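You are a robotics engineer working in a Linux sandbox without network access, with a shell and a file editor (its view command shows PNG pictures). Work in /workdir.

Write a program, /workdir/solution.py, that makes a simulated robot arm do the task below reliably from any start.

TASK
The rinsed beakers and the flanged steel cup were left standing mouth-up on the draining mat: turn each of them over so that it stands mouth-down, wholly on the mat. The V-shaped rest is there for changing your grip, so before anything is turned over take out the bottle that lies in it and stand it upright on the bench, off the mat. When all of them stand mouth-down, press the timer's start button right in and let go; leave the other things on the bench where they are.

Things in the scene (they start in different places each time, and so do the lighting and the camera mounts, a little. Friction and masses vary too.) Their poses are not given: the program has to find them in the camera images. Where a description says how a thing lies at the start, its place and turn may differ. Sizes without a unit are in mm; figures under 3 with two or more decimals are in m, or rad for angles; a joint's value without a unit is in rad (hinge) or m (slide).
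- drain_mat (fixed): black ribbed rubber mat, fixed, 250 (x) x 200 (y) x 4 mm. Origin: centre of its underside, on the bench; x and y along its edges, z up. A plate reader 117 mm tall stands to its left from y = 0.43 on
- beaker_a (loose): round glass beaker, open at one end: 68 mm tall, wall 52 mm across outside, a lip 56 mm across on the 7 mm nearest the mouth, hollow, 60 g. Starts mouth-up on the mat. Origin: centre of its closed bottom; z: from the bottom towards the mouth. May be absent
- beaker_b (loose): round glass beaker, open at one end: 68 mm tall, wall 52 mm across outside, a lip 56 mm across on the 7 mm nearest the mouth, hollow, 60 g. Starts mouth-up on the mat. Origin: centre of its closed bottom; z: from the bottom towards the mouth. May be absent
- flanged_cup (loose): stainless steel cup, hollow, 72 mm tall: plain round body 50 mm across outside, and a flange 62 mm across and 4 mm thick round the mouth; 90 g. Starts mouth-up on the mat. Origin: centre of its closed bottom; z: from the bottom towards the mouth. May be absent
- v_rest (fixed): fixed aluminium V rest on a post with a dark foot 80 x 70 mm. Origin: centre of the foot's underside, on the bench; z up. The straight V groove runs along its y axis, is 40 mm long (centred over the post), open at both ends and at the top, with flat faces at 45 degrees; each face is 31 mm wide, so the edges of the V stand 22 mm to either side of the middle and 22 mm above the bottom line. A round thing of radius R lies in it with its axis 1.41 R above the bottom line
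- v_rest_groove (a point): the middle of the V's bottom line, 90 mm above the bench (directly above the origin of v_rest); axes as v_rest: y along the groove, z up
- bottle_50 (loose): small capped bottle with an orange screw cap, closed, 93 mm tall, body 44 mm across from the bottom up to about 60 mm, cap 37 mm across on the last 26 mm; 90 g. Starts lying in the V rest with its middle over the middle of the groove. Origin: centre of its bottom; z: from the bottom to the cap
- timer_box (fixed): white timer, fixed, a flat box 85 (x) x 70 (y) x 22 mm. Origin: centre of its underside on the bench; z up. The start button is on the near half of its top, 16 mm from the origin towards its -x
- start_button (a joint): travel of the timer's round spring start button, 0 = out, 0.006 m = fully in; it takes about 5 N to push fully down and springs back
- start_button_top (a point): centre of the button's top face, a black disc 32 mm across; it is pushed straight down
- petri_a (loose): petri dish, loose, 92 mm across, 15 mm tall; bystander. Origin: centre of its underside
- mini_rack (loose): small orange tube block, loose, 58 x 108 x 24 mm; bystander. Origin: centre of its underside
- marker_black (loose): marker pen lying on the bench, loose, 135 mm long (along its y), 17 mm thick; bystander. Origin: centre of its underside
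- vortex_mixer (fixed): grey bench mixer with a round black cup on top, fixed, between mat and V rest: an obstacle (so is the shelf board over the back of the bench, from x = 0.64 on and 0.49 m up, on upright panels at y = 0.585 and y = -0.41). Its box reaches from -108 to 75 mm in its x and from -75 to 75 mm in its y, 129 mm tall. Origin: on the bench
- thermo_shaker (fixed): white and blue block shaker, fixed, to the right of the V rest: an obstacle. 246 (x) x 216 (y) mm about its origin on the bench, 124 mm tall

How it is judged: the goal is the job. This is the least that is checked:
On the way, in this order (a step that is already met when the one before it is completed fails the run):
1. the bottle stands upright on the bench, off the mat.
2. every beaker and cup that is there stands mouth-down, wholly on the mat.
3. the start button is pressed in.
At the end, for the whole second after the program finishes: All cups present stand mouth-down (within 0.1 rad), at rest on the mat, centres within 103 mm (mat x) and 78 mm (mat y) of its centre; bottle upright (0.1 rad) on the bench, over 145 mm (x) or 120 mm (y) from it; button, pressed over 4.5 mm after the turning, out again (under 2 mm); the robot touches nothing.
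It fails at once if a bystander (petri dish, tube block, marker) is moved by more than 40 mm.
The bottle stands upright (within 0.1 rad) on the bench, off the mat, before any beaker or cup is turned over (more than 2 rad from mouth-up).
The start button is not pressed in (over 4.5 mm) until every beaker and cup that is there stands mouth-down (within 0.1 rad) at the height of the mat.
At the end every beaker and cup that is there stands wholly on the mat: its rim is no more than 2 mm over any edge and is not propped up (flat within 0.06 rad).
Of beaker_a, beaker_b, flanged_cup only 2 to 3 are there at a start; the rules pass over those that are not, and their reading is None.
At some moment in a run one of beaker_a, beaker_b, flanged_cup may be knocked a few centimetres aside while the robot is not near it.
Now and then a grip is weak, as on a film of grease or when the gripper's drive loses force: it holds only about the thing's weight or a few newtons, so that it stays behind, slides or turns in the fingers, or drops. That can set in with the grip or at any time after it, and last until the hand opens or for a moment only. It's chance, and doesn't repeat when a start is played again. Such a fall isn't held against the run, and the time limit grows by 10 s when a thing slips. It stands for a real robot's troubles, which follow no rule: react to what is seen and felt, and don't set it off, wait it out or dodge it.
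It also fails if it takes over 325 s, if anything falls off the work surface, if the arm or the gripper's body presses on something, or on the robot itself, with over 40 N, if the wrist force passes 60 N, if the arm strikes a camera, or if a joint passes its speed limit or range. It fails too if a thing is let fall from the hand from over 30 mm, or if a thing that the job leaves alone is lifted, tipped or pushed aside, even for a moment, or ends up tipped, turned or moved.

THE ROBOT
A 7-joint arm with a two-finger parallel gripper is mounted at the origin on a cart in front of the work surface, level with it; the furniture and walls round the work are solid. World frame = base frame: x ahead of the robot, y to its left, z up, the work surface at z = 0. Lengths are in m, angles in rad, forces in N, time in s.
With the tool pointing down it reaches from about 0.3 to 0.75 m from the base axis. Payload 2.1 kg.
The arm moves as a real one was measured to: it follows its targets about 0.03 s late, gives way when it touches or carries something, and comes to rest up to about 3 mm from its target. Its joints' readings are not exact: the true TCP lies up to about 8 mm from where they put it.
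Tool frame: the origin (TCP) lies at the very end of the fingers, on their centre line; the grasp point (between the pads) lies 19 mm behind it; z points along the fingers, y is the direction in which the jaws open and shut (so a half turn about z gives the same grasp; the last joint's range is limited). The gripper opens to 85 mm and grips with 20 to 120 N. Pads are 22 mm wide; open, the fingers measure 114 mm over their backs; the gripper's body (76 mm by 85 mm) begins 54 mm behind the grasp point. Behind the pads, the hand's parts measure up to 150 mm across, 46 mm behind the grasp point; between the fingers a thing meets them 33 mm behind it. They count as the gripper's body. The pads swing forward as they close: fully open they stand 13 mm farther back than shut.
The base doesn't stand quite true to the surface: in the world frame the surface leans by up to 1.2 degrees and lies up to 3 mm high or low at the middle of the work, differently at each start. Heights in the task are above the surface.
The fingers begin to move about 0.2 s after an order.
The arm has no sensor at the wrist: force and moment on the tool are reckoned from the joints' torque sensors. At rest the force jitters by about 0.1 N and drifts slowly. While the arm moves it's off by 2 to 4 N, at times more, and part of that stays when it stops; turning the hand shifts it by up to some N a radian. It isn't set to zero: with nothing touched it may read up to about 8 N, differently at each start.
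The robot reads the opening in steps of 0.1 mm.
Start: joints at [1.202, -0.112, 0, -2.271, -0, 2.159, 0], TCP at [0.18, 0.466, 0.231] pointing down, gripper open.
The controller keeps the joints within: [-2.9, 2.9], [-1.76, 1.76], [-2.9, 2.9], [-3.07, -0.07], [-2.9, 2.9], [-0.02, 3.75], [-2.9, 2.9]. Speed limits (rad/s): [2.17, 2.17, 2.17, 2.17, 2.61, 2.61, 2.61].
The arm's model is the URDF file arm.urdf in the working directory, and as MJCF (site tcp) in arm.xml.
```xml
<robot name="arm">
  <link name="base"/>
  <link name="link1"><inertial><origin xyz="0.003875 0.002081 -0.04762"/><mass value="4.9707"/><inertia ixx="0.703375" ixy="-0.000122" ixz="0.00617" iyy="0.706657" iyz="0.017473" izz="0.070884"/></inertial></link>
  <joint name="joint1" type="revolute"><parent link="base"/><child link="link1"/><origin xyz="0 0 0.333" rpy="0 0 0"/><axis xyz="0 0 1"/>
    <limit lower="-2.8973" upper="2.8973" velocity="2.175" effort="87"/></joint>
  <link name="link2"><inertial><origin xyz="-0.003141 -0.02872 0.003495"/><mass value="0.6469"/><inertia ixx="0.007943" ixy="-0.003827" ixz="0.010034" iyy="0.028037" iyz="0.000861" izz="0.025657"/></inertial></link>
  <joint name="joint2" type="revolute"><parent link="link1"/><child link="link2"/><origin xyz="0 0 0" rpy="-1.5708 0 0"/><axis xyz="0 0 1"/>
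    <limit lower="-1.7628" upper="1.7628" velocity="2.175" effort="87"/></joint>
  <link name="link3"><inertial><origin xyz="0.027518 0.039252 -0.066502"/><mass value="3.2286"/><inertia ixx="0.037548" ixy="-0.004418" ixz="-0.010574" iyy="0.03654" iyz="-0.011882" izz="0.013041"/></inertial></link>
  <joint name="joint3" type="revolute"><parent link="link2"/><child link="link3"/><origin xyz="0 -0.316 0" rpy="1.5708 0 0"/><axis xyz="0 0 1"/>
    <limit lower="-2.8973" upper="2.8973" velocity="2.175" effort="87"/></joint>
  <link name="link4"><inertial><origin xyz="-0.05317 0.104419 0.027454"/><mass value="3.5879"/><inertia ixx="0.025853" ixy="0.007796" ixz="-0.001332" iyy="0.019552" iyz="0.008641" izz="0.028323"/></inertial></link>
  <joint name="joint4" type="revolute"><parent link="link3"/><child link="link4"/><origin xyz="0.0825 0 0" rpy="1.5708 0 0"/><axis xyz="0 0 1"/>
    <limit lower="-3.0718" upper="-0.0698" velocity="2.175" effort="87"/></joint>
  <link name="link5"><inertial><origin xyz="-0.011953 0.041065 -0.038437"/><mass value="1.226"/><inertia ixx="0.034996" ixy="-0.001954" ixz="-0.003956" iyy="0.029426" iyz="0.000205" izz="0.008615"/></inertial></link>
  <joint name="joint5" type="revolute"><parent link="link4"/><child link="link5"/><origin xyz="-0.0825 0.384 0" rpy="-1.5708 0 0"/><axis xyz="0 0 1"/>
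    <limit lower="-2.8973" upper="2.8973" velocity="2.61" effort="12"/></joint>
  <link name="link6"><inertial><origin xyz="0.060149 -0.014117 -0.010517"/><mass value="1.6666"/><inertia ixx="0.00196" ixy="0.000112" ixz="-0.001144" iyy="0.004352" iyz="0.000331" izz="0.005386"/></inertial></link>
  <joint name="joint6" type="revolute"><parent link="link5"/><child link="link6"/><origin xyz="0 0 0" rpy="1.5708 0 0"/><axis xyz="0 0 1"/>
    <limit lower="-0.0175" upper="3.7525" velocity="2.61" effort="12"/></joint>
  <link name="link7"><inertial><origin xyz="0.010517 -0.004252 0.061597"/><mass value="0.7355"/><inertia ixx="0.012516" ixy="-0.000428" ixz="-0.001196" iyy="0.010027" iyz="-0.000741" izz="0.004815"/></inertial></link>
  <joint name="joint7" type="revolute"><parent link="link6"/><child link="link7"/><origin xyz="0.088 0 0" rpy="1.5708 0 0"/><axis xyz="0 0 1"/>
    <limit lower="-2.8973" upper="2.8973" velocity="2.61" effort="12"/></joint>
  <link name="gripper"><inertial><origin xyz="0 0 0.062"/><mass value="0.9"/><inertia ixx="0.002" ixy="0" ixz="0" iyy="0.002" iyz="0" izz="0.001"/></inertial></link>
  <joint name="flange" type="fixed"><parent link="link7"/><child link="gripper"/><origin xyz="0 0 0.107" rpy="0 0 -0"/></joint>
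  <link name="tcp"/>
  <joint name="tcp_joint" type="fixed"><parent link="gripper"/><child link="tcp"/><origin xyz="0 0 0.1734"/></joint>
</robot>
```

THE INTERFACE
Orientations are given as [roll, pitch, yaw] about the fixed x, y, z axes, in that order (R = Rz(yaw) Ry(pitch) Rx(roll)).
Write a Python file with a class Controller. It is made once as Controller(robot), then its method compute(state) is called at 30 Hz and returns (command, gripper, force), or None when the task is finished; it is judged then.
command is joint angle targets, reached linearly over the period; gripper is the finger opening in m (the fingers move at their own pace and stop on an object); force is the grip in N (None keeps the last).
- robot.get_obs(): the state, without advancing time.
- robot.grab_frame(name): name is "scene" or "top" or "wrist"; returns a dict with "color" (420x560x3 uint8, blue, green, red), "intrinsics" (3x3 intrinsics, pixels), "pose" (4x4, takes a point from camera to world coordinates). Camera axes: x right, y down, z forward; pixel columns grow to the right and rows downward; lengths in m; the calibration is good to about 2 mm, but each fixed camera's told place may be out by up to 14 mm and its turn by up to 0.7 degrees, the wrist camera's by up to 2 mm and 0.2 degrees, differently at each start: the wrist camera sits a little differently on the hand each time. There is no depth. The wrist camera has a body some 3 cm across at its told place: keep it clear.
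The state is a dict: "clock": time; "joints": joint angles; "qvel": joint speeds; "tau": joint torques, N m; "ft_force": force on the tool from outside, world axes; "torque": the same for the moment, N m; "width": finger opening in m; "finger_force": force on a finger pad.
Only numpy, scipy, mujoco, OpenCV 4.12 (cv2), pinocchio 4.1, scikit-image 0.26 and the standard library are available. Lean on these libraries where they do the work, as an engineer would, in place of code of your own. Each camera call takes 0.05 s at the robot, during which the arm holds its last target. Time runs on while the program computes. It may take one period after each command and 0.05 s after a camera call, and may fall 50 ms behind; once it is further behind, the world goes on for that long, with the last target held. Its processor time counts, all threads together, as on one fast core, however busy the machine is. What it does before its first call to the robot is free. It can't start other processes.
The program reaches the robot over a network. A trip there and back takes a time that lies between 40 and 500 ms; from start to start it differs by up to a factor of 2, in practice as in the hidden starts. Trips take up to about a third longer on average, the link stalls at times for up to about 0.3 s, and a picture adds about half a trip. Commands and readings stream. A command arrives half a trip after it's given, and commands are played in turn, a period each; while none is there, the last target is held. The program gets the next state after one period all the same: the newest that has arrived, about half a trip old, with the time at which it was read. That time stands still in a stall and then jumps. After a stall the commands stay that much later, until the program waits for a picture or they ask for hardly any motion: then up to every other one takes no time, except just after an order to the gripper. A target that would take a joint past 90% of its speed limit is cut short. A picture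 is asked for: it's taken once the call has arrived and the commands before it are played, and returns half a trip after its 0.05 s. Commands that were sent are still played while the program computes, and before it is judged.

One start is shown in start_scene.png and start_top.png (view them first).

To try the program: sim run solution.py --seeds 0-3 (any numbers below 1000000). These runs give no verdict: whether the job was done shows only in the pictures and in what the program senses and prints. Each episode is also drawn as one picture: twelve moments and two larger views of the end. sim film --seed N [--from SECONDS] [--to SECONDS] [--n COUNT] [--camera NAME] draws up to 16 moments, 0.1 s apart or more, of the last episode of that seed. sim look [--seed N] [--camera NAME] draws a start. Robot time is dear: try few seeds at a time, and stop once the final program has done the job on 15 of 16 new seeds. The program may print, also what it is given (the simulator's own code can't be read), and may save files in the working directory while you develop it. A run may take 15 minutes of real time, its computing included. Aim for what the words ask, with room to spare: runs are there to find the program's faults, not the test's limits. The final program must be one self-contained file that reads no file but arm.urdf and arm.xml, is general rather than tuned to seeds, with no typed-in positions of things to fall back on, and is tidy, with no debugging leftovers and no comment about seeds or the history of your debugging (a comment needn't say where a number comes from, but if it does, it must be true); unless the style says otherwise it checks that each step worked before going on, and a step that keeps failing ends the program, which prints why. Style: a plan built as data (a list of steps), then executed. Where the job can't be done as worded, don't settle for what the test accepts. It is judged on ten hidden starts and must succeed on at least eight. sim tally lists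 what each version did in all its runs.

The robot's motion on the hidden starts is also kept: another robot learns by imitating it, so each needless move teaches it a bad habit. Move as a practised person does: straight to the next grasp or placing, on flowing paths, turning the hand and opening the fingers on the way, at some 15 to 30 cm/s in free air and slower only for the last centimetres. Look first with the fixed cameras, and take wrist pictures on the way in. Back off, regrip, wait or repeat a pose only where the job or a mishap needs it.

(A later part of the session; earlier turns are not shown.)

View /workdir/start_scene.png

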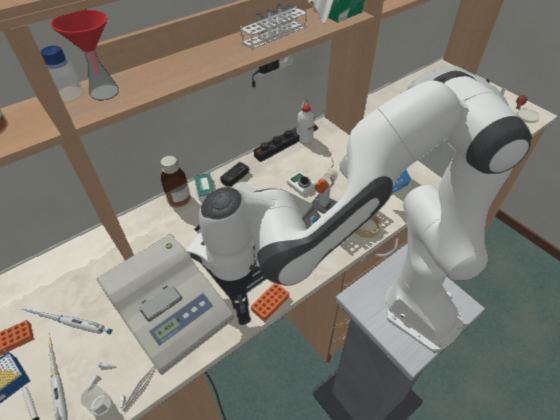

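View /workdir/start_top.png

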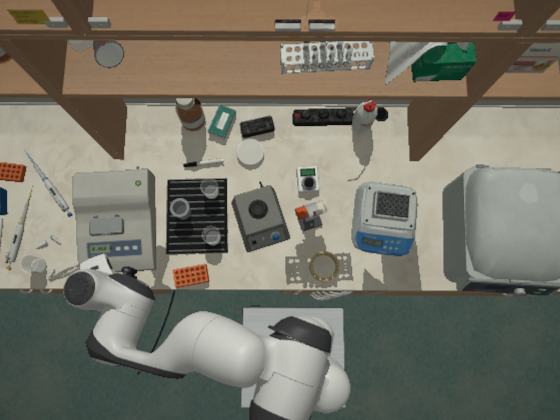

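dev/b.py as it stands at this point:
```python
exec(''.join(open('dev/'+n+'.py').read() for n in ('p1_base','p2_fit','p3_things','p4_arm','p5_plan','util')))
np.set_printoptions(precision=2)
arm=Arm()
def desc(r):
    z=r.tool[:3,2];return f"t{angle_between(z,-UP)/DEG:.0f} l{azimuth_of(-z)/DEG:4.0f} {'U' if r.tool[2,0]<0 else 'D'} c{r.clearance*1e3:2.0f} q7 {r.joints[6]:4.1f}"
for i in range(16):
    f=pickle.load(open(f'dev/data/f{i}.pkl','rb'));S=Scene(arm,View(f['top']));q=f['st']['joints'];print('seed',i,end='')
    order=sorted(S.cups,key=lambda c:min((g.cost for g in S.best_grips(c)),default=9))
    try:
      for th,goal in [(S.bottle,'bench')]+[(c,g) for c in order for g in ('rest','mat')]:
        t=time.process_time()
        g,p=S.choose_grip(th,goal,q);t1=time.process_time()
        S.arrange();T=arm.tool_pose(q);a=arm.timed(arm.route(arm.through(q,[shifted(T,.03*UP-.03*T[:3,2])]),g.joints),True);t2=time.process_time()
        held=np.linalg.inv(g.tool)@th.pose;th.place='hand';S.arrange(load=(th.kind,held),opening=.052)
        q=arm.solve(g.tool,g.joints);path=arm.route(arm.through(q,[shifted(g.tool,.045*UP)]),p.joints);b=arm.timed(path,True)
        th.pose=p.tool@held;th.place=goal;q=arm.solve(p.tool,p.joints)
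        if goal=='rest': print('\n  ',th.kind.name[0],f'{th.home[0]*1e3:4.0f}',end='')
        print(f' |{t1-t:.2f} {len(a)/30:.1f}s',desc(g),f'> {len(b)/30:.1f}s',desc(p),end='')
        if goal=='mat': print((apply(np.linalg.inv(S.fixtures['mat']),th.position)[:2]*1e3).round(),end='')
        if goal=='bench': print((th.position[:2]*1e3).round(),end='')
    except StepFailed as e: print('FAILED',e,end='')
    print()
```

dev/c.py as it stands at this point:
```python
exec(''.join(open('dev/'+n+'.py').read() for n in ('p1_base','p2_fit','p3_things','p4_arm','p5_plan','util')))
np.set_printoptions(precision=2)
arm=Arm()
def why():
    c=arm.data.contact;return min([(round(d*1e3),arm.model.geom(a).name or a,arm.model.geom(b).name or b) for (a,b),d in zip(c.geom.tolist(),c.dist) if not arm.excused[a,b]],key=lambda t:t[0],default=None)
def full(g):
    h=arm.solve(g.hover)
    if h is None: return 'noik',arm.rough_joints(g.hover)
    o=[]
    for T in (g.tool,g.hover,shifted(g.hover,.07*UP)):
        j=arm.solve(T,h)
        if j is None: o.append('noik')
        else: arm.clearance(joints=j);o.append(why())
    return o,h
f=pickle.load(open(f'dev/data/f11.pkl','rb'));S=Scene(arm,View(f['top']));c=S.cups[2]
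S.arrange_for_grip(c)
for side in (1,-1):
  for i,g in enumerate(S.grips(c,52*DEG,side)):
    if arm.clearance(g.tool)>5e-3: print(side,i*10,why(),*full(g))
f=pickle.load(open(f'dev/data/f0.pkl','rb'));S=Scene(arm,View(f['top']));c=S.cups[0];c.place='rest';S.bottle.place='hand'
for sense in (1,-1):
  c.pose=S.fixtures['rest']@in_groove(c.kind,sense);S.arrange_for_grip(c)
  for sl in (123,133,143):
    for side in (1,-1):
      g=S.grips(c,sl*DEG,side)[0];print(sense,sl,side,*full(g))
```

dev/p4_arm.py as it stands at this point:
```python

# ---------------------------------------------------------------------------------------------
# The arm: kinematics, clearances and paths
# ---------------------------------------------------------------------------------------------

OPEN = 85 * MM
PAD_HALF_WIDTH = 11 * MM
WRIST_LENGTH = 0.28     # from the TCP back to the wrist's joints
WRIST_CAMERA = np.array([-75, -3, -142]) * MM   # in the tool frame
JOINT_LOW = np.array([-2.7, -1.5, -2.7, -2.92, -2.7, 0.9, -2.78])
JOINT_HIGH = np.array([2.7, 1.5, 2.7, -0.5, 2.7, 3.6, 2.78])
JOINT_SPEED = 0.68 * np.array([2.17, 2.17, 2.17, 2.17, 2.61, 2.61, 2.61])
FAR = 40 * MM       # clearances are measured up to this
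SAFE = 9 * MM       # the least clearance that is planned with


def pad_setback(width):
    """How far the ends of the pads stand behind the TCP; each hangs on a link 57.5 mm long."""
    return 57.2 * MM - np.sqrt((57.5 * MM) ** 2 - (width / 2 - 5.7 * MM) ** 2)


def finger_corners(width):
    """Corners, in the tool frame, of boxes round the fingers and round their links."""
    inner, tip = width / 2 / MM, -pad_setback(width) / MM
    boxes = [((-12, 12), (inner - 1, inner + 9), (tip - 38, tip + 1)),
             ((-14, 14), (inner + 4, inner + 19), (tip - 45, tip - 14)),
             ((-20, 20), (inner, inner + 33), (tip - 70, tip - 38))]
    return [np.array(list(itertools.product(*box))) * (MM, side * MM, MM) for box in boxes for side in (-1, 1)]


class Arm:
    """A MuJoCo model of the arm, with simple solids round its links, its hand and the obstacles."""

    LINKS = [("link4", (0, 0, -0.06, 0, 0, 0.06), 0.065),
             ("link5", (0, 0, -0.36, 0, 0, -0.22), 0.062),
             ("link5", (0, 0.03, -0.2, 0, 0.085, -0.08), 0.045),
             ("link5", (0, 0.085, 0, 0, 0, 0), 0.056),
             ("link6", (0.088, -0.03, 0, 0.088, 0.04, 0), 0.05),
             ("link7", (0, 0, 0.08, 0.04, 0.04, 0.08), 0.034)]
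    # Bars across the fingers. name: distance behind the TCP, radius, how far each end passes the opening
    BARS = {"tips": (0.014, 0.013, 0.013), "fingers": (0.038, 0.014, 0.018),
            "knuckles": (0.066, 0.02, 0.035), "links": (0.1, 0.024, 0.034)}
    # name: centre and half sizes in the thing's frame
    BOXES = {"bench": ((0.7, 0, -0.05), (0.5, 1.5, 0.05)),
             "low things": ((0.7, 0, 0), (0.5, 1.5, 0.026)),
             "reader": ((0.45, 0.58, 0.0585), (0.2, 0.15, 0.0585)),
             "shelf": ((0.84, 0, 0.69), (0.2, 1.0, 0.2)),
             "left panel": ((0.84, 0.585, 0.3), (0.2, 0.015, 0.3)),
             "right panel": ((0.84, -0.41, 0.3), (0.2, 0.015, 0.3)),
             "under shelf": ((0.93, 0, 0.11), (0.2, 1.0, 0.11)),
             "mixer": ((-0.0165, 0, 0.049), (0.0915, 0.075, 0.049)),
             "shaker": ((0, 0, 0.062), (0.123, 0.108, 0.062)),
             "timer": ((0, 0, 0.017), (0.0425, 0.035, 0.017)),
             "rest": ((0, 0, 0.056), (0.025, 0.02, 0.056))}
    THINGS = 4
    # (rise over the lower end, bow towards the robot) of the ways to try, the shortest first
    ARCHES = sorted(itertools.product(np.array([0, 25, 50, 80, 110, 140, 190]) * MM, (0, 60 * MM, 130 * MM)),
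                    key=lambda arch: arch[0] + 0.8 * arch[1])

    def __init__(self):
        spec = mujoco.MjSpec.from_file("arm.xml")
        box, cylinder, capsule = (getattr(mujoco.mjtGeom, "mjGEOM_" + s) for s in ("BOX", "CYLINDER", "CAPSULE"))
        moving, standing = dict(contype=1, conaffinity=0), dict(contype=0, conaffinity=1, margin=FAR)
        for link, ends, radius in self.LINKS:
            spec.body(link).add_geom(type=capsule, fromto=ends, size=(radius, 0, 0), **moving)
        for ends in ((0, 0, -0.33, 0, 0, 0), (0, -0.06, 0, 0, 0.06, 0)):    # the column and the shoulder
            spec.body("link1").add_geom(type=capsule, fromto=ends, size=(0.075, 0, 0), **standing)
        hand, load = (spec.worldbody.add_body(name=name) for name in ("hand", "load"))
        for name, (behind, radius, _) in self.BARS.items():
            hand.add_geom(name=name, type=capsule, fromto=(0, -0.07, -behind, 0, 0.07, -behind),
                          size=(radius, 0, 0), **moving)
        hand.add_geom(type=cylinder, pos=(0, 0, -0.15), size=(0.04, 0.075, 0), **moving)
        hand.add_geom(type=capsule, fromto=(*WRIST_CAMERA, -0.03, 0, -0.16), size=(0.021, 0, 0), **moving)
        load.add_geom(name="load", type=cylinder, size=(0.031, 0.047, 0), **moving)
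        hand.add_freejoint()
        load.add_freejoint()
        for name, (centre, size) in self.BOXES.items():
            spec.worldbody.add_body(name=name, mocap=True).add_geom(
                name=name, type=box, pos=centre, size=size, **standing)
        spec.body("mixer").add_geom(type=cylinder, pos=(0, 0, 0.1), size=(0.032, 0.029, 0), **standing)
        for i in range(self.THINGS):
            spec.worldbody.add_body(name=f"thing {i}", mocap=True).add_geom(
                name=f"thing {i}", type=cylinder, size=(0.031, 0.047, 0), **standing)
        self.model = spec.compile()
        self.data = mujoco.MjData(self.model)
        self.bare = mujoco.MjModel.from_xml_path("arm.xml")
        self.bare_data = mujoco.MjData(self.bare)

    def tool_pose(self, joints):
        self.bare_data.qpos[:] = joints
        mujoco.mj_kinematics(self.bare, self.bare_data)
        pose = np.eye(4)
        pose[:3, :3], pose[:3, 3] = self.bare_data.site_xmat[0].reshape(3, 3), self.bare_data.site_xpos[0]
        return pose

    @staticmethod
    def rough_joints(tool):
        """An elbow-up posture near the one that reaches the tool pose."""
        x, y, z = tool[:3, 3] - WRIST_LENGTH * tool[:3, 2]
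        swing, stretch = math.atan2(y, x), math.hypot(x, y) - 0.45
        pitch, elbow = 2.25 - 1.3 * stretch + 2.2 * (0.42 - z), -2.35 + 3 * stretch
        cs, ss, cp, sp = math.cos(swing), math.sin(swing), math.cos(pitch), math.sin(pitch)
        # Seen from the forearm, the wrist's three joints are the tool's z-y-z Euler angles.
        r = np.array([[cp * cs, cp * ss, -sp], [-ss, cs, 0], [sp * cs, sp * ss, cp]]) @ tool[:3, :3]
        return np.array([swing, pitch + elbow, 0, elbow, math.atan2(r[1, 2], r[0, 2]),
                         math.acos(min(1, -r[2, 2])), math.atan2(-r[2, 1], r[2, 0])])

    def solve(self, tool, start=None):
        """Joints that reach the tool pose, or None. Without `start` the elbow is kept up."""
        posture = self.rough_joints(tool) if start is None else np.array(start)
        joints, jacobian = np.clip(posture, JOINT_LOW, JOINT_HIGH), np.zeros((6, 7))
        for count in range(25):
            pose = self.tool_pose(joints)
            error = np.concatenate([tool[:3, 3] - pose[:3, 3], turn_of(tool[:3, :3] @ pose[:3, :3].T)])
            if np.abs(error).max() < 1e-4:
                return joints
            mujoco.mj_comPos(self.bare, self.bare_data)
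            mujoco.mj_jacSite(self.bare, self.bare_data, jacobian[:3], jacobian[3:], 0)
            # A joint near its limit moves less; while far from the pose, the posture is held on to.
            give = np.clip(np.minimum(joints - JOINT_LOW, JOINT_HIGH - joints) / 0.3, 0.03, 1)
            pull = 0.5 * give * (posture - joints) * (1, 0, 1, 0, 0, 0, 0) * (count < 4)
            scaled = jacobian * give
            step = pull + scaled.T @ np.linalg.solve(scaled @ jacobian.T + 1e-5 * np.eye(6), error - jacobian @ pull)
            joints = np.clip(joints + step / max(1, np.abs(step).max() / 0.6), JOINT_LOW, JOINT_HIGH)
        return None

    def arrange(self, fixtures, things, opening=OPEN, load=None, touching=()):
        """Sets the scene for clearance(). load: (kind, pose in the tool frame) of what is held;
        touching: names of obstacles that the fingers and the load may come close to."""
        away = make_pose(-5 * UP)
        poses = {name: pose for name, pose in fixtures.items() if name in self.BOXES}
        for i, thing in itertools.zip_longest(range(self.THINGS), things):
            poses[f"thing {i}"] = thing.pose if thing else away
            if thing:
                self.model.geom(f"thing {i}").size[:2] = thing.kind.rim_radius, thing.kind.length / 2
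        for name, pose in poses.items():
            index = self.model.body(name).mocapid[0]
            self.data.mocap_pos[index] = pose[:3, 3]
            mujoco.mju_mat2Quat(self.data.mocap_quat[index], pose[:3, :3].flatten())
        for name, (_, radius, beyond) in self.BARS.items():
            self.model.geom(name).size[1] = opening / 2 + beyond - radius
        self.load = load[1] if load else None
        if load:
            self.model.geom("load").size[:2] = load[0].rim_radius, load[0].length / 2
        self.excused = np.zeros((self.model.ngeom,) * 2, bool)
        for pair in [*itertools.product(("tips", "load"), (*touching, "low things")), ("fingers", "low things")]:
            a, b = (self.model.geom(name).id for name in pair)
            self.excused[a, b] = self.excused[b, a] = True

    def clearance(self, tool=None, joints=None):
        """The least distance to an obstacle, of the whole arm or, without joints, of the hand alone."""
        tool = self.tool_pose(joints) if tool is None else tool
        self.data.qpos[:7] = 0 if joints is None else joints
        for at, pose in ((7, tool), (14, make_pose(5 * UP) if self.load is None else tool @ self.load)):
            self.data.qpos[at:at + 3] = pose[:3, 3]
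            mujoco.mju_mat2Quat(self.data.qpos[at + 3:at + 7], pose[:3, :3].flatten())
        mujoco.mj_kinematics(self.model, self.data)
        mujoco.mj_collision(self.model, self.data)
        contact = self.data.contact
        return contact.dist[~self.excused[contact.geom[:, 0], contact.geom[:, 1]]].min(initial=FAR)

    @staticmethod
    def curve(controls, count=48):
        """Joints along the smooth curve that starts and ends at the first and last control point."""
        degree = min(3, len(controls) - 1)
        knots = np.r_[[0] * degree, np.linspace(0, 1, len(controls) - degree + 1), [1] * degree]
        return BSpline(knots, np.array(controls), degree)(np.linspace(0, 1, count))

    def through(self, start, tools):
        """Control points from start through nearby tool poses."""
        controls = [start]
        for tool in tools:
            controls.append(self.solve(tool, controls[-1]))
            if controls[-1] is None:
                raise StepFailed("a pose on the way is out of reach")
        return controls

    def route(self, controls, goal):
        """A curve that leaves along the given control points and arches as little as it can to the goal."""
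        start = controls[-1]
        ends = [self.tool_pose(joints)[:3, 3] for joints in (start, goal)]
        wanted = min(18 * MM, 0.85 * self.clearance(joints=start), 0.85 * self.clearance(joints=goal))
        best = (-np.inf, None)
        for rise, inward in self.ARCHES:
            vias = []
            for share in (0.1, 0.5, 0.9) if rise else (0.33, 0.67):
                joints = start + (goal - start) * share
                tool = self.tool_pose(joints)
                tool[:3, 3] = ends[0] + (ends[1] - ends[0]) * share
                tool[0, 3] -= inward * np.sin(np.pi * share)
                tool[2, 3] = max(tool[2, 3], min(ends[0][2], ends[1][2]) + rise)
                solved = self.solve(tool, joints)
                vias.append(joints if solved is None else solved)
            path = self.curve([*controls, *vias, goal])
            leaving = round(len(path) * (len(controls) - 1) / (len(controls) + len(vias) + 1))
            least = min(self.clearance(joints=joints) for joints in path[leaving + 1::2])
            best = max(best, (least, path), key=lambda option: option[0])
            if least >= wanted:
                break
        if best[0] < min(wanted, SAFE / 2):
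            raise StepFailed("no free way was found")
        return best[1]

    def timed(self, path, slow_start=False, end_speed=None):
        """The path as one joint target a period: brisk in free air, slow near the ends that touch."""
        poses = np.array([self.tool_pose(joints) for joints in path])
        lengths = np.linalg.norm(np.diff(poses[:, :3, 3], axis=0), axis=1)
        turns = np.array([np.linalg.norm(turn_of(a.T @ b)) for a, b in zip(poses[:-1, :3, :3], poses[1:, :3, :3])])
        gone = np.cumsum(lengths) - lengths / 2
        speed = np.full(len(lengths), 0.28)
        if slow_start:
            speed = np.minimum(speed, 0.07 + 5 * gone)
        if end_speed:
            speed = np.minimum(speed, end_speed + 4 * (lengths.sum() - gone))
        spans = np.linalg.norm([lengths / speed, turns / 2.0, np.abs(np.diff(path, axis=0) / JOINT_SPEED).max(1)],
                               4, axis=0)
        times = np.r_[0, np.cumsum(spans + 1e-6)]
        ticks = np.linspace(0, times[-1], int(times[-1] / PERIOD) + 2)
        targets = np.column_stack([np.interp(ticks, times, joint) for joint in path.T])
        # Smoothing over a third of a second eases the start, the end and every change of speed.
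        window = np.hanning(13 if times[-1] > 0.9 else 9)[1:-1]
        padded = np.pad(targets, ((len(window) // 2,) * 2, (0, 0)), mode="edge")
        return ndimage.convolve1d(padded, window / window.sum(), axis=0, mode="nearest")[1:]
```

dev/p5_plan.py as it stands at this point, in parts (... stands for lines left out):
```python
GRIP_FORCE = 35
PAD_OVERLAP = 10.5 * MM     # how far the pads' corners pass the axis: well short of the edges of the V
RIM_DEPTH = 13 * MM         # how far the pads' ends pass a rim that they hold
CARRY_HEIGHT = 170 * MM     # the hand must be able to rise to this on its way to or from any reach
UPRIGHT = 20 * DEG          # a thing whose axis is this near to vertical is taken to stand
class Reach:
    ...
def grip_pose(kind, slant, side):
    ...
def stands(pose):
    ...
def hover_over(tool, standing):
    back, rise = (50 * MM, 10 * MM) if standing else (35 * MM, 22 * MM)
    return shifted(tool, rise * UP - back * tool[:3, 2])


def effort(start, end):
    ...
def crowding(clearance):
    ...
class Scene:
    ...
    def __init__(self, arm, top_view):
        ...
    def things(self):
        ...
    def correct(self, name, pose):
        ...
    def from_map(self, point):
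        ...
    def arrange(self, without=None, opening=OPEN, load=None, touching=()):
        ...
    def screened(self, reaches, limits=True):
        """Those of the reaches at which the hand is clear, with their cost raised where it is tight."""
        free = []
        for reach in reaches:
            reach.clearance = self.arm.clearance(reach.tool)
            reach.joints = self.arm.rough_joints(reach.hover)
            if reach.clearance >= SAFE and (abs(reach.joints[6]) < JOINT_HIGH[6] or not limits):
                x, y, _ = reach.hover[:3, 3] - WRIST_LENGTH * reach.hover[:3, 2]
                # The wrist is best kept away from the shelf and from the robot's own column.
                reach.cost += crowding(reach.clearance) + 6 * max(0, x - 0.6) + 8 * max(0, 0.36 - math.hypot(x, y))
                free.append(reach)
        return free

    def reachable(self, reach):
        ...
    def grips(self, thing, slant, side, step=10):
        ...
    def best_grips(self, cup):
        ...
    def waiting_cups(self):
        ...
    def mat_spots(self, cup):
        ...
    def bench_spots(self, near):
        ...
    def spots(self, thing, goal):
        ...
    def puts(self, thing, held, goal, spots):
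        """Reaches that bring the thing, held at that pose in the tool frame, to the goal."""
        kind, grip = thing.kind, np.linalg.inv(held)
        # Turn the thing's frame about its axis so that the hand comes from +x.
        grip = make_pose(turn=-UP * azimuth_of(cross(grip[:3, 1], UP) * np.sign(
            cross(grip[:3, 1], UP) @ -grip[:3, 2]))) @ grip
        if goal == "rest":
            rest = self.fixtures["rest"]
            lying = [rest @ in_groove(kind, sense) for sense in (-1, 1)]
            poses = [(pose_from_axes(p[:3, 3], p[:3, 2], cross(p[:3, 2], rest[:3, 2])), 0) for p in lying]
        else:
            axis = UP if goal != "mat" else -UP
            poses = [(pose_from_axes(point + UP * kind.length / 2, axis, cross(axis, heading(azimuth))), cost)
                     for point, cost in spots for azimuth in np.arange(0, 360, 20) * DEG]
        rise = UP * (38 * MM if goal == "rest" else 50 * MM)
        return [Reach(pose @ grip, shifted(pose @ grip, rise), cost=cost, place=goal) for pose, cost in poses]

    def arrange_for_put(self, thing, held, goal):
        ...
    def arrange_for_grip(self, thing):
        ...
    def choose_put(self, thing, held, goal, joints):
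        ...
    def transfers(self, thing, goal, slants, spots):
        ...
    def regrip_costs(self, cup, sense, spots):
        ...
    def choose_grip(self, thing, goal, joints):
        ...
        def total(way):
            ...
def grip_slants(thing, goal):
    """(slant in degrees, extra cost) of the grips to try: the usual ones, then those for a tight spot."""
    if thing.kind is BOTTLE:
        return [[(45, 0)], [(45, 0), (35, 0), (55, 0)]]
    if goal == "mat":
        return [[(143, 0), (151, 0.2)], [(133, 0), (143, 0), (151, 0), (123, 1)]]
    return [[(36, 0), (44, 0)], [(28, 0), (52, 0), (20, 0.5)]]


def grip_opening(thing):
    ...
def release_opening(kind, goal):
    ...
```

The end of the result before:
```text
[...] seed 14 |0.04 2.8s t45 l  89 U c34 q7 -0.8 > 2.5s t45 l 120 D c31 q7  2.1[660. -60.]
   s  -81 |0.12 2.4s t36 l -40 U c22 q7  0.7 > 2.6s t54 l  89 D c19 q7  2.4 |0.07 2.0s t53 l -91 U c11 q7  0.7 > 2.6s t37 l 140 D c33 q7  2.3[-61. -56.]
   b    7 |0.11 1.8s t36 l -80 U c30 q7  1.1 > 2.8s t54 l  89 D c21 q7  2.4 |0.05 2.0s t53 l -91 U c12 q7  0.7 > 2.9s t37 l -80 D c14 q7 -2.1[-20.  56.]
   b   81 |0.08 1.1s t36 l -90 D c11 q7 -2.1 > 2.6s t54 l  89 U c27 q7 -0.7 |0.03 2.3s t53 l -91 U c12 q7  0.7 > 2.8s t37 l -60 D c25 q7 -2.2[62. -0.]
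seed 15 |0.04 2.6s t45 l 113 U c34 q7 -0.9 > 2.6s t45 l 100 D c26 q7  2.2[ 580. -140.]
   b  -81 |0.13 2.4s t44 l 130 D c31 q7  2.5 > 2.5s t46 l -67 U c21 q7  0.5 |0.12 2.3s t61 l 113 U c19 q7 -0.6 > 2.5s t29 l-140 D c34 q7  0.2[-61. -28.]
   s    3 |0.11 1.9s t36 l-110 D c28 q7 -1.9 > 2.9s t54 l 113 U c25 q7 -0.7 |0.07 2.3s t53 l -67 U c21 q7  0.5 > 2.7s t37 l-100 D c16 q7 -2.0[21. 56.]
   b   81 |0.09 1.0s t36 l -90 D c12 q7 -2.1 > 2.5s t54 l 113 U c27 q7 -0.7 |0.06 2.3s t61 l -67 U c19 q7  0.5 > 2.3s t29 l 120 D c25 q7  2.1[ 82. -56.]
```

```bash
cd /workdir; python3 - <<'E'
s=open('dev/b.py').read()
s=s.replace("for i in range(16):","""def why():
    c=arm.data.contact;return min([(round(d*1e3),arm.model.geom(a).name or a,arm.model.geom(b).name or b) for (a,b),d in zip(c.geom.tolist(),c.dist) if not arm.excused[a,b]],key=lambda t:t[0],default=None)
_r=arm.route
def route(c,g):
    try: return _r(c,g)
    except StepFailed:
        for j in (c[0],c[-1],g): print('\\nFAIL',j,arm.tool_pose(j)[:3,3],arm.clearance(joints=j),why(),end='')
        _c=arm.curve
        def cv(*a):
            p=_c(*a);cl=[arm.clearance(joints=j) for j in p];k=9+int(np.argmin(cl[9:]));arm.clearance(joints=p[k]);print(k,why(),end='');return p
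        arm.curve=cv
        try: _r(c,g)
        finally: arm.curve=_c
arm.route=route
for i in (map(int,sys.argv[1:]) if sys.argv[1:] else range(16)):""")
open('dev/b.py','w').write(s)
E
OMP_NUM_THREADS=1 python3 dev/b.py 0 5
```

```text
seed 0 |0.04 2.9s t45 l 103 D c25 q7  2.2 > 2.5s t45 l  80 U c26 q7 -0.7[ 420. -140.]
   b  -76 |0.18 2.3s t44 l -40 U c19 q7  0.6 > 2.4s t46 l 103 D c25 q7  2.2 |0.28 1.9s t43 l -77 U c23 q7  0.7 > 2.5s t47 l 160 D c34 q7  2.4[-41. -28.]
   b   82 |0.07 1.0s t36 l 140 D c24 q7  2.1 > 2.6s t54 l 103 U c27 q7 -0.8
FAIL [ 0.23  0.3  -0.04 -2.26 -1.21  2.11 -0.7 ] [ 0.54 -0.09  0.12] -0.019087683812409446 (-19, 'tips', 'thing 2')
FAIL [ 0.26  0.19 -0.01 -2.27 -1.13  2.04 -0.78] [ 0.54 -0.06  0.16] 0.012414622883595898 (12, 'tips', 'thing 2')
FAIL [-0.49  0.53  0.   -1.63  0.54  1.61  0.69] [ 0.55 -0.13  0.17] 0.009959337935719577 (10, 5, 'shelf')42 (-8, 5, 'shelf')39 (-18, 5, 'shelf')9 (-4, 'tips', 'thing 2')34 (-38, 6, 'shelf')34 (-14, 6, 'shelf')33 (-68, 6, 'shelf')34 (-38, 6, 'shelf')9 (-3, 'tips', 'thing 2')33 (-91, 6, 'shelf')35 (-52, 6, 'shelf')37 (0, 6, 'shelf')33 (-91, 6, 'shelf')38 (-13, 6, 'shelf')36 (-52, 6, 'shelf')40 (-17, 6, 'shelf')36 (-52, 6, 'shelf')33 (-91, 6, 'shelf')41 (-18, 6, 'shelf')36 (-52, 6, 'shelf')42 (-19, 6, 'shelf')42 (-23, 6, 'shelf')FAILED no free way was found
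seed 5 |0.03 2.8s t45 l 107 U c34 q7 -0.9 > 2.6s t45 l 120 D c22 q7  2.1[650. -80.]
   b  -88 |0.12 2.4s t44 l  20 U c25 q7  0.1 > 2.4s t46 l 107 D c20 q7  2.3 |0.53 1.9s t43 l -73 U c23 q7  0.6 > 2.4s t47 l 140 D c26 q7  2.5[-62. -56.]
FAIL [ 0.73  0.36 -0.09 -2.24 -2.37  2.87  2.63] [0.48 0.36 0.06] 0.004000319486016715 (4, 'load', 'bench')
FAIL [ 0.75  0.25 -0.13 -2.28 -2.21  2.93  2.45] [0.48 0.36 0.11] 0.03107029391909165 (31, 'tips', 'reader')
FAIL [-0.5   0.58  0.   -1.6   0.53  1.56  0.61] [ 0.54 -0.13  0.15] 0.009477737619750376 (9, 6, 'right panel')34 (-32, 'load', 'mixer')32 (-30, 'load', 'mixer')31 (-34, 'load', 23)33 (-11, 'load', 'mixer')33 (-32, 'load', 'mixer')37 (-13, 6, 'shelf')30 (-25, 'load', 23)30 (-50, 'load', 23)37 (-41, 6, 'shelf')39 (-8, 6, 'shelf')29 (-55, 'load', 23)39 (-59, 6, 'shelf')30 (-35, 'load', 23)39 (-32, 6, 'shelf')32 (-10, 'load', 23)41 (-44, 6, 'shelf')41 (-64, 6, 'shelf')41 (-17, 6, 'shelf')42 (-47, 6, 'shelf')42 (-26, 6, 'shelf')43 (-31, 6, 'shelf')FAILED no free way was found
```

```bash
cd /workdir; python3 - <<'E'
s=open('dev/p4_arm.py').read()
s=s.replace("for rise, inward in self.ARCHES:","for rise, lean in self.ARCHES:")
s=s.replace('''                tool[0, 3] -= inward * np.sin(np.pi * share)
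''','''                tool[:3, :3] = make_pose(turn=(0, -lean, 0))[:3, :3] @ tool[:3, :3]
''')
s=s.replace("(rise over the lower end, bow towards the robot)","(rise over the lower end, lean of the hand away from the shelf)").replace("(0, 60 * MM, 130 * MM)","(0, 12 * DEG, 26 * DEG)").replace("arch[0] + 0.8 * arch[1]","arch[0] + 0.15 * arch[1]")
open('dev/p4_arm.py','w').write(s)
s=open('dev/p5_plan.py').read()
s=s.replace('''            poses = [(pose_from_axes(p[:3, 3], p[:3, 2], cross(p[:3, 2], rest[:3, 2])), 0) for p in lying]''','''            poses = [(pose_from_axes(p[:3, 3], p[:3, 2], cross(p[:3, 2], rest[:3, 2])) @ make_pose(turn=UP * roll),
                      1.5 * abs(roll)) for p in lying for roll in (0, -11 * DEG, 11 * DEG)]''')
s=s.replace("(35 * MM, 22 * MM)","(38 * MM, 14 * MM)")
s=s.replace('[[(143, 0), (151, 0.2)], [(133, 0), (143, 0), (151, 0), (123, 1)]]','[[(143, 0), (151, 0.2), (135, 0.1)], [(133, 0), (143, 0), (151, 0), (123, 1)]]')
s=s.replace("max(0, x - 0.6)","max(0, x - 0.55)")
open('dev/p5_plan.py','w').write(s)
E
OMP_NUM_THREADS=1 python3 dev/b.py
```

```text
seed 0 |0.05 2.9s t45 l 103 D c25 q7  2.2 > 2.5s t45 l  80 U c26 q7 -0.7[ 420. -140.]
   b  -76 |0.19 2.2s t44 l  50 U c40 q7 -0.1 > 3.1s t47 l -88 D c11 q7 -2.7 |0.12 2.1s t61 l 103 U c19 q7 -0.7 > 2.6s t29 l-140 D c40 q7 -0.3[-41.   0.]
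   b   82 |0.14 1.9s t44 l 140 U c28 q7 -0.9 > 2.8s t47 l -88 D c11 q7 -2.7 |0.11 2.1s t53 l 103 U c21 q7 -0.8 > 2.5s t37 l -80 D c23 q7 -2.1[62. 28.]
seed 1 |0.04 2.5s t45 l  90 U c34 q7 -0.7 > 2.6s t45 l 120 D c34 q7  2.6[260. 180.]
   b  -86 |0.14 1.0s t44 l 150 D c40 q7  2.4 > 2.4s t46 l -90 U c23 q7  0.6 |0.11 2.2s t61 l  90 U c19 q7 -0.6 > 2.4s t29 l-140 D c40 q7 -0.1[-21.   0.]
   s   83 |0.12 1.1s t36 l-150 D c10 q7 -0.5 > 2.4s t54 l  90 U c24 q7 -0.6
FAIL [ 0.4   0.22 -0.03 -2.37 -0.93  1.93 -0.55] [ 0.44 -0.03  0.11] -0.018692996679723656 (-19, 'tips', 'thing 2')
FAIL [ 0.43  0.14  0.01 -2.34 -0.86  1.82 -0.62] [ 0.44 -0.01  0.16] 0.010222992081865483 (10, 'tips', 'thing 2')
FAIL [-0.59  0.24  0.01 -2.19  0.74  1.73  0.59] [ 0.44 -0.08  0.16] -0.0002637423399199437 (0, 'tips', 'thing 2')9 (-11, 'tips', 'thing 2')47 (0, 'tips', 'thing 2')9 (-12, 'tips', 'thing 2')47 (0, 'tips', 'thing 2')47 (0, 'tips', 'thing 2')10 (-12, 'tips', 'thing 2')30 (-20, 6, 'shelf')47 (0, 'tips', 'thing 2')47 (0, 'tips', 'thing 2')30 (-23, 6, 'shelf')47 (0, 'tips', 'thing 2')47 (0, 'tips', 'thing 2')30 (-22, 6, 'shelf')47 (0, 'tips', 'thing 2')47 (0, 'tips', 'thing 2')47 (0, 'tips', 'thing 2')47 (0, 'tips', 'thing 2')30 (-22, 6, 'shelf')47 (0, 'tips', 'thing 2')47 (0, 'tips', 'thing 2')47 (0, 'tips', 'thing 2')FAILED no free way was found
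seed 2 |0.05 2.7s t45 l 105 U c34 q7 -0.8 > 2.1s t45 l-120 D c24 q7 -2.1[650. -30.]
   b    0 |0.14 2.1s t36 l -90 D c24 q7 -2.0 > 2.8s t54 l 105 U c27 q7 -0.7 |0.10 2.3s t45 l -75 U c23 q7  0.6 > 2.9s t45 l-120 D c31 q7 -2.5[-20.  28.]
   b   79 |0.08 2.4s t44 l 110 U c32 q7 -0.8 > 2.6s t46 l -75 D c14 q7 -2.6 |0.09 2.0s t53 l 105 U c21 q7 -0.7 > 2.6s t37 l -80 D c23 q7 -2.1[82.  0.]
seed 3 |0.03 2.5s t45 l  89 U c23 q7 -0.7 > 2.4s t45 l 100 D c30 q7  2.2[ 580. -170.]
   s  -89 |0.11 2.4s t36 l  90 D c29 q7  2.7 > 2.3s t54 l -91 U c24 q7  0.6
FAIL [-0.61  0.32  0.01 -2.2   0.77  1.8   0.53] [ 0.44 -0.08  0.11] -0.018693937568097334 (-19, 'tips', 'thing 1')
FAIL [-0.63  0.26 -0.01 -2.15  0.73  1.69  0.58] [ 0.44 -0.11  0.16] 0.010219811438915542 (10, 'tips', 'thing 1')
FAIL [ 0.39  0.12 -0.02 -2.37 -0.88  1.86 -0.63] [ 0.44 -0.03  0.16] -0.0002628313787305589 (0, 'tips', 'thing 1')9 (-13, 'tips', 'thing 1')47 (0, 'tips', 'thing 1')9 (-13, 'tips', 'thing 1')47 (0, 'tips', 'thing 1')47 (0, 'tips', 'thing 1')11 (-12, 'tips', 'thing 1')31 (-18, 6, 'shelf')47 (0, 'tips', 'thing 1')47 (0, 'tips', 'thing 1')31 (-20, 6, 'shelf')47 (0, 'tips', 'thing 1')47 (0, 'tips', 'thing 1')31 (-20, 6, 'shelf')47 (0, 'tips', 'thing 1')47 (0, 'tips', 'thing 1')47 (0, 'tips', 'thing 1')47 (0, 'tips', 'thing 1')31 (-20, 6, 'shelf')47 (0, 'tips', 'thing 1')47 (0, 'tips', 'thing 1')47 (0, 'tips', 'thing 1')FAILED no free way was found
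seed 4 |0.02 2.7s t45 l  90 U c34 q7 -0.8 > 2.6s t45 l 100 D c29 q7  2.2[ 590. -130.]
   b  -80 |0.10 2.4s t36 l 130 D c35 q7  2.4 > 2.7s t54 l  90 U c27 q7 -0.7 |0.08 1.9s t45 l -90 D c23 q7 -2.5 > 2.5s t45 l  20 U c22 q7  0.1[-82. -56.]
   b    1 |0.09 1.5s t44 l -70 U c29 q7  0.9 > 3.0s t46 l -90 D c14 q7 -2.5 |0.09 2.0s t61 l  90 U c19 q7 -0.6 > 2.6s t29 l-140 D c25 q7 -0.3[-0. 28.]
   s   88 |0.08 1.8s t36 l-150 D c12 q7 -2.1 > 2.9s t54 l  90 U c25 q7 -0.7
FAIL [ 0.29  0.24 -0.03 -2.34 -1.02  1.98 -0.6 ] [ 0.47 -0.07  0.11] -0.01869256881454416 (-19, 'tips', 'thing 3')
FAIL [ 0.32  0.15  0.   -2.33 -0.94  1.88 -0.67] [ 0.47 -0.05  0.16] 0.01022735560248567 (10, 'tips', 'thing 3')
FAIL [-0.64  0.36  0.   -2.    0.7   1.66  0.6 ] [ 0.47 -0.13  0.16] -0.000263545070798607 (0, 'tips', 'thing 3')34 (-12, 'tips', 'thing 3')47 (0, 'tips', 'thing 3')9 (-11, 'tips', 'thing 3')30 (-9, 6, 'shelf')47 (0, 'tips', 'thing 3')10 (-11, 'tips', 'thing 3')30 (-39, 6, 'shelf')47 (0, 'tips', 'thing 3')47 (0, 'tips', 'thing 3')30 (-45, 6, 'shelf')47 (0, 'tips', 'thing 3')47 (0, 'tips', 'thing 3')30 (-45, 6, 'shelf')47 (0, 'tips', 'thing 3')47 (0, 'tips', 'thing 3')47 (0, 'tips', 'thing 3')47 (0, 'tips', 'thing 3')30 (-45, 6, 'shelf')47 (0, 'tips', 'thing 3')47 (0, 'tips', 'thing 3')47 (0, 'tips', 'thing 3')FAILED no free way was found
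seed 5 |0.03 2.8s t45 l 107 U c34 q7 -0.9 > 2.6s t45 l 120 D c22 q7  2.1[650. -80.]
   b  -88 |0.12 2.3s t36 l 120 D c29 q7  2.4 > 2.8s t54 l 107 U c27 q7 -0.8 |0.12 2.5s t45 l -73 U c23 q7  0.6 > 2.6s t45 l 140 D c26 q7  2.5[-62. -56.]
   s   -1 |0.10 1.4s t44 l-160 D c11 q7  2.5 > 3.2s t46 l -73 U c12 q7  0.6 |0.09 2.5s t61 l 107 U c19 q7 -0.7 > 2.7s t29 l-140 D c25 q7 -0.2[-0. 56.]
   b   72 |0.10 1.9s t36 l-150 D c12 q7 -2.3 > 2.9s t54 l 107 U c27 q7 -0.8
FAIL [-0.48  0.56  0.01 -1.71  0.54  1.66  0.6 ] [ 0.53 -0.11  0.12] -0.013227620260907763 (-13, 'load', 'rest')
FAIL [-0.48  0.5   0.01 -1.69  0.53  1.59  0.64] [ 0.53 -0.11  0.17] 0.01853061436866186 (19, 5, 'shelf')
FAIL [ 0.58  1.06  0.02 -0.91 -0.35  1.25  2.7 ] [0.54 0.25 0.09] 0.03237419585247936 (32, 13, 'reader')34 (-18, 'load', 'mixer')33 (-14, 'load', 'mixer')33 (-17, 'load', 'mixer')19 (-4, 5, 'shelf')33 (-17, 'load', 'mixer')32 (-18, 'load', 'mixer')22 (-20, 5, 'shelf')33 (-4, 'load', 'mixer')32 (-21, 'load', 'mixer')24 (-49, 5, 'shelf')31 (-6, 6, 'shelf')33 (-9, 'load', 'mixer')32 (-64, 5, 'shelf')31 (-36, 6, 'shelf')32 (-20, 6, 'shelf')31 (-66, 6, 'shelf')33 (-31, 6, 'shelf')24 (-74, 6, 'shelf')40 (-31, 6, 'shelf')33 (-97, 6, 'shelf')42 (-39, 6, 'shelf')FAILED no free way was found
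seed 6 |0.04 2.8s t45 l  66 U c34 q7 -0.7 > 1.9s t45 l-100 D c26 q7 -2.6[310.  -0.]
   s  -74 |0.16 1.8s t36 l -20 D c15 q7 -2.6 > 2.4s t54 l  66 U c25 q7 -0.6 |0.11 2.0s t45 l-114 D c21 q7 -2.3 > 2.5s t45 l  20 U c21 q7  0.1[-82. -56.]
   b  -12 |0.14 1.4s t44 l -60 U c26 q7  0.8 > 2.6s t46 l  66 D c27 q7  2.5 |0.09 1.8s t45 l-114 U c23 q7  0.8 > 2.8s t45 l 180 D c17 q7  2.4[21. 28.]
   b   85 |0.15 1.0s t44 l 140 D c16 q7  2.3 > 2.5s t46 l-114 U c14 q7  0.8 |0.19 2.3s t61 l  66 U c19 q7 -0.6 > 2.7s t29 l 100 D c19 q7  2.3[ 82. -56.]
seed 7 |0.04 3.0s t45 l  61 D c34 q7  2.5 > 2.0s t45 l -80 U c23 q7  0.5[390. -50.]
   s  -87 |0.15 1.9s t44 l -50 U c25 q7  0.6 > 2.5s t46 l  61 D c25 q7  2.5 |0.11 1.9s t45 l-119 U c22 q7  0.9 > 2.5s t45 l 140 D c40 q7  2.5[-82. -56.]
   b   -6 |0.17 1.8s t36 l -70 U c27 q7  1.0 > 2.7s t54 l  61 D c27 q7  2.5
FAIL [ 0.18  0.58 -0.   -1.77 -0.68  1.62  2.55] [ 0.52 -0.09  0.12] -0.019090158562315482 (-19, 'tips', 'thing 2')
FAIL [ 0.2   0.55  0.01 -1.69 -0.66  1.51  2.51] [ 0.53 -0.06  0.16] 0.012399819730319676 (12, 'tips', 'thing 2')
FAIL [-0.66  0.17  0.03 -2.3   1.05  2.    0.74] [ 0.49 -0.13  0.16] 0.002996926108897041 (3, 'tips', 'thing 2')27 (-22, 'tips', 'thing 2')28 (-5, 'tips', 'thing 2')25 (-23, 'tips', 'thing 2')30 (-16, 6, 'shelf')26 (-12, 6, 'shelf')22 (-26, 'tips', 'thing 2')30 (-46, 6, 'shelf')25 (-36, 6, 'shelf')30 (-4, 'tips', 'thing 2')29 (-75, 6, 'shelf')22 (-58, 6, 'shelf')18 (-7, 6, 'shelf')25 (-98, 6, 'shelf')18 (-63, 6, 'shelf')15 (-18, 6, 'shelf')16 (-67, 6, 'shelf')14 (-26, 6, 'shelf')19 (-110, 6, 'shelf')13 (-33, 6, 'shelf')14 (-73, 6, 'shelf')11 (-45, 6, 'shelf')FAILED no free way was found
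seed 8 |0.05 2.8s t45 l  71 U c34 q7 -0.7 > 2.4s t45 l 120 D c40 q7  2.1[ 630. -130.]
   s  -76 |0.17 2.5s t36 l -50 U c25 q7  0.7 > 2.5s t54 l  71 D c19 q7  2.5 |0.12 2.0s t45 l-109 U c21 q7  0.8 > 2.5s t45 l 140 D c34 q7  2.5[-82. -56.]
   b   -7 |0.14 1.3s t36 l-160 D c22 q7  2.1 > 2.8s t54 l  71 U c27 q7 -0.6 |0.07 2.3s t45 l-109 U c23 q7  0.8 > 3.0s t45 l -60 D c27 q7 -2.3[21. 28.]
seed 9 |0.04 2.6s t45 l 118 U c34 q7 -0.9 > 1.9s t45 l -80 D c19 q7 -2.6[300.  60.]
   b  -76 |0.19 1.6s t36 l -20 D c16 q7 -2.6 > 2.4s t54 l 118 U c27 q7 -0.7 |0.16 2.5s t45 l -62 U c23 q7  0.5 > 2.5s t45 l 140 D c29 q7  2.5[-82. -56.]
   s  -13 |0.17 1.4s t36 l-150 D c12 q7  2.1 > 3.3s t54 l -62 U c25 q7  0.5
FAIL [-0.43  0.65 -0.   -1.64  0.51  1.47  0.47] [ 0.49 -0.07  0.11] -0.01869471280736157 (-19, 'tips', 'thing 2')
FAIL [-0.45  0.64 -0.01 -1.53  0.5   1.35  0.51] [ 0.51 -0.1   0.16] 0.010210431086748947 (10, 'tips', 'thing 2')
FAIL [ 0.44  0.02 -0.05 -2.6  -1.38  2.06 -0.59] [ 0.47 -0.03  0.16] -0.00033374522018080055 (0, 'tips', 'thing 2')28 (-23, 'tips', 'thing 2')27 (-3, 'tips', 'thing 2')28 (-26, 'tips', 'thing 2')17 (-20, 5, 'shelf')28 (-5, 'tips', 'thing 2')28 (-28, 'tips', 'thing 2')17 (-38, 5, 'shelf')25 (-15, 6, 'shelf')28 (-8, 'tips', 'thing 2')28 (-46, 6, 'shelf')25 (-45, 6, 'shelf')47 (0, 'tips', 'thing 2')28 (-77, 6, 'shelf')21 (-55, 6, 'shelf')17 (-3, 6, 'shelf')20 (-55, 6, 'shelf')14 (-9, 6, 'shelf')22 (-100, 6, 'shelf')13 (-15, 6, 'shelf')19 (-56, 6, 'shelf')11 (-23, 6, 'shelf')FAILED no free way was found
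seed 10 |0.04 3.0s t45 l  81 D c34 q7  2.3 > 2.5s t45 l  60 U c26 q7 -0.5[410. -80.]
   b    6 |0.14 2.4s t36 l -60 D c26 q7 -2.2 > 2.7s t54 l  81 U c27 q7 -0.7 |0.09 1.9s t45 l -99 D c22 q7 -2.4 > 2.9s t45 l -60 U c27 q7  0.7[-41.  28.]
   b   80 |0.11 2.0s t44 l  90 U c38 q7 -0.6 > 2.6s t46 l -99 D c14 q7 -2.4 |0.13 2.0s t53 l  81 U c21 q7 -0.7 > 2.5s t37 l -60 D c39 q7 -2.2[62. 28.]
seed 11 |0.04 2.5s t45 l 102 U c34 q7 -0.7 > 2.6s t45 l 100 D c21 q7  2.3[ 530. -130.]
   b  -86 |0.18 2.4s t44 l 140 D c40 q7  2.5 > 2.4s t46 l -78 U c27 q7  0.5 |0.15 2.2s t53 l 102 U c21 q7 -0.7 > 2.6s t37 l 160 D c40 q7  2.3[-61. -56.]
   b    8 |0.16 1.3s t44 l-160 D c23 q7  2.5 > 3.1s t46 l -78 U c27 q7  0.5 |0.11 2.2s t61 l 102 U c19 q7 -0.5 > 2.6s t29 l-160 D c28 q7  1.5[21. 28.]
   s   90 |0.14 1.5s t36 l 120 D c22 q7  2.2 > 2.8s t54 l 102 U c25 q7 -0.6
FAIL [ 0.41  0.06 -0.04 -2.6  -1.12  2.06 -0.54] [ 0.41 -0.04  0.11] -0.018690882358212743 (-19, 'tips', 'thing 3')
FAIL [ 0.45 -0.06 -0.   -2.59 -1.01  1.96 -0.64] [ 0.41 -0.02  0.16] 0.010231767285284701 (10, 'tips', 'thing 3')
FAIL [-0.62  0.42 -0.   -1.97  0.63  1.49  0.47] [ 0.42 -0.1   0.16] -0.00032505495089105857 (0, 'tips', 'thing 3')39 (-14, 'tips', 'thing 3')47 (0, 'tips', 'thing 3')40 (-14, 'tips', 'thing 3')47 (0, 'tips', 'thing 3')47 (0, 'tips', 'thing 3')41 (-14, 'tips', 'thing 3')31 (-3, 6, 'shelf')47 (0, 'tips', 'thing 3')47 (0, 'tips', 'thing 3')32 (-19, 6, 'shelf')47 (0, 'tips', 'thing 3')47 (0, 'tips', 'thing 3')33 (-20, 6, 'shelf')47 (0, 'tips', 'thing 3')47 (0, 'tips', 'thing 3')47 (0, 'tips', 'thing 3')47 (0, 'tips', 'thing 3')33 (-20, 6, 'shelf')47 (0, 'tips', 'thing 3')47 (0, 'tips', 'thing 3')47 (0, 'tips', 'thing 3')FAILED no free way was found
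seed 12 |0.04 2.5s t45 l 110 U c34 q7 -0.8 > 2.4s t45 l 140 D c38 q7  2.2[ 600. -100.]
   b  -86 |0.16 2.3s t36 l 170 D c40 q7  2.2 > 2.6s t54 l 110 U c27 q7 -0.7 |0.14 2.2s t45 l -70 U c23 q7  0.5 > 2.3s t45 l 140 D c32 q7  2.5[-82. -56.]
   b  -12 |0.08 1.5s t36 l-150 D c16 q7  2.2 > 2.8s t54 l 110 U c27 q7 -0.7 |0.07 2.3s t53 l -70 U c21 q7  0.5 > 2.8s t37 l -60 D c23 q7 -2.2[21. 28.]
seed 13 |0.03 2.6s t45 l  88 U c34 q7 -0.7 > 2.2s t45 l-140 D c33 q7 -2.1[670. -40.]
   b  -87 |0.12 2.3s t36 l -20 D c18 q7 -2.6 > 2.3s t54 l  88 U c27 q7 -0.7 |0.09 2.2s t53 l -92 U c21 q7  0.7 > 2.4s t37 l 140 D c29 q7  2.3[-82. -56.]
   s  -11 |0.11 1.8s t44 l -70 U c26 q7  0.9 > 2.9s t46 l -92 D c12 q7 -2.4
FAIL [-0.51  0.34  0.02 -2.12  0.75  1.92 -2.49] [ 0.49 -0.08  0.11] -0.018284437247565337 (-18, 'tips', 'thing 2')
FAIL [-0.53  0.27 -0.   -2.07  0.71  1.81 -2.44] [ 0.49 -0.1   0.16] 0.01030018880823648 (10, 'tips', 'thing 2')
FAIL [ 0.41  0.34 -0.01 -2.12 -0.93  1.72 -0.61] [ 0.49 -0.02  0.16] -0.0003250044389381812 (0, 'tips', 'thing 2')31 (-25, 'tips', 'thing 2')31 (-12, 'tips', 'thing 2')33 (-23, 'tips', 'thing 2')25 (-13, 6, 'shelf')31 (-11, 'tips', 'thing 2')37 (-22, 'tips', 'thing 2')25 (-42, 6, 'shelf')30 (-13, 6, 'shelf')32 (-12, 'tips', 'thing 2')30 (-67, 6, 'shelf')31 (-19, 6, 'shelf')47 (0, 'tips', 'thing 2')31 (-69, 6, 'shelf')31 (-18, 6, 'shelf')47 (0, 'tips', 'thing 2')31 (-18, 6, 'shelf')47 (0, 'tips', 'thing 2')31 (-69, 6, 'shelf')47 (0, 'tips', 'thing 2')31 (-18, 6, 'shelf')47 (0, 'tips', 'thing 2')FAILED no free way was found
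seed 14 |0.04 2.8s t45 l  89 U c34 q7 -0.8 > 2.4s t45 l 140 D c23 q7  2.1[660. -60.]
   s  -81 |0.13 2.5s t36 l -40 U c22 q7  0.7 > 2.6s t54 l  89 D c19 q7  2.4 |0.09 2.0s t45 l -91 U c21 q7  0.7 > 2.5s t45 l 140 D c32 q7  2.5[-61. -56.]
   b    7 |0.10 1.9s t36 l -80 U c30 q7  1.1 > 2.8s t54 l  89 D c21 q7  2.4 |0.09 2.0s t45 l -91 U c22 q7  0.7 > 3.0s t45 l -80 D c 9 q7 -2.3[-20.  56.]
   b   81 |0.14 1.1s t36 l -90 D c11 q7 -2.1 > 2.4s t54 l  89 U c27 q7 -0.7
FAIL [-0.52  0.45  0.03 -1.92  0.71  1.86 -2.42] [ 0.54 -0.1   0.12] -0.013229793806442507 (-13, 'load', 'rest')
FAIL [-0.52  0.37  0.03 -1.91  0.69  1.79 -2.37] [ 0.54 -0.1   0.17] 0.031768341367058764 (32, 'load', 'rest')
FAIL [ 0.64  1.02 -0.   -0.98 -0.3   1.27 -0.39] [0.52 0.28 0.09] 0.03495839824959585 (35, 'load', 'mixer')36 (-24, 'load', 'mixer')35 (-20, 'load', 'mixer')35 (-22, 'load', 'mixer')36 (-5, 'load', 'mixer')34 (-22, 'load', 'mixer')34 (-22, 'load', 'mixer')27 (-18, 5, 'shelf')36 (-8, 'load', 'mixer')34 (-25, 'load', 'mixer')29 (-38, 5, 'shelf')32 (-8, 6, 'shelf')36 (-12, 'load', 'mixer')34 (-45, 5, 'shelf')32 (-38, 6, 'shelf')34 (-6, 6, 'shelf')32 (-68, 6, 'shelf')34 (-13, 6, 'shelf')31 (-93, 6, 'shelf')34 (-13, 6, 'shelf')34 (-78, 6, 'shelf')42 (-17, 6, 'shelf')FAILED no free way was found
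seed 15 |0.03 2.6s t45 l 113 U c34 q7 -0.8 > 2.6s t45 l 100 D c26 q7  2.2[ 580. -140.]
   b  -81 |0.11 2.4s t44 l 130 D c31 q7  2.5 > 2.6s t46 l -67 U c21 q7  0.5 |0.12 2.3s t61 l 113 U c19 q7 -0.6 > 2.5s t29 l-140 D c34 q7  0.2[-61. -28.]
   s    3 |0.10 1.9s t36 l-110 D c28 q7 -1.9 > 2.9s t54 l 113 U c25 q7 -0.7
FAIL [ 0.33  0.06 -0.06 -2.61 -1.35  2.18 -0.58] [ 0.45 -0.06  0.11] -0.01868862004101167 (-19, 'tips', 'thing 2')
FAIL [ 0.37 -0.09 -0.02 -2.64 -1.22  2.11 -0.7 ] [ 0.44 -0.04  0.16] 0.010256340428278377 (10, 'tips', 'thing 2')
FAIL [-0.51  0.51 -0.   -1.75  0.51  1.46  0.49] [ 0.47 -0.1   0.16] -0.0002634135513078645 (0, 'tips', 'thing 2')34 (-13, 'tips', 'thing 2')47 (0, 'tips', 'thing 2')34 (-15, 'tips', 'thing 2')33 (-6, 6, 'shelf')47 (0, 'tips', 'thing 2')35 (-17, 'tips', 'thing 2')33 (-35, 6, 'shelf')47 (0, 'tips', 'thing 2')47 (0, 'tips', 'thing 2')36 (-48, 6, 'shelf')37 (-1, 6, 'shelf')47 (0, 'tips', 'thing 2')36 (-48, 6, 'shelf')37 (-1, 6, 'shelf')47 (0, 'tips', 'thing 2')37 (-1, 6, 'shelf')47 (0, 'tips', 'thing 2')36 (-48, 6, 'shelf')47 (0, 'tips', 'thing 2')38 (-2, 6, 'shelf')47 (0, 'tips', 'thing 2')FAILED no free way was found
```

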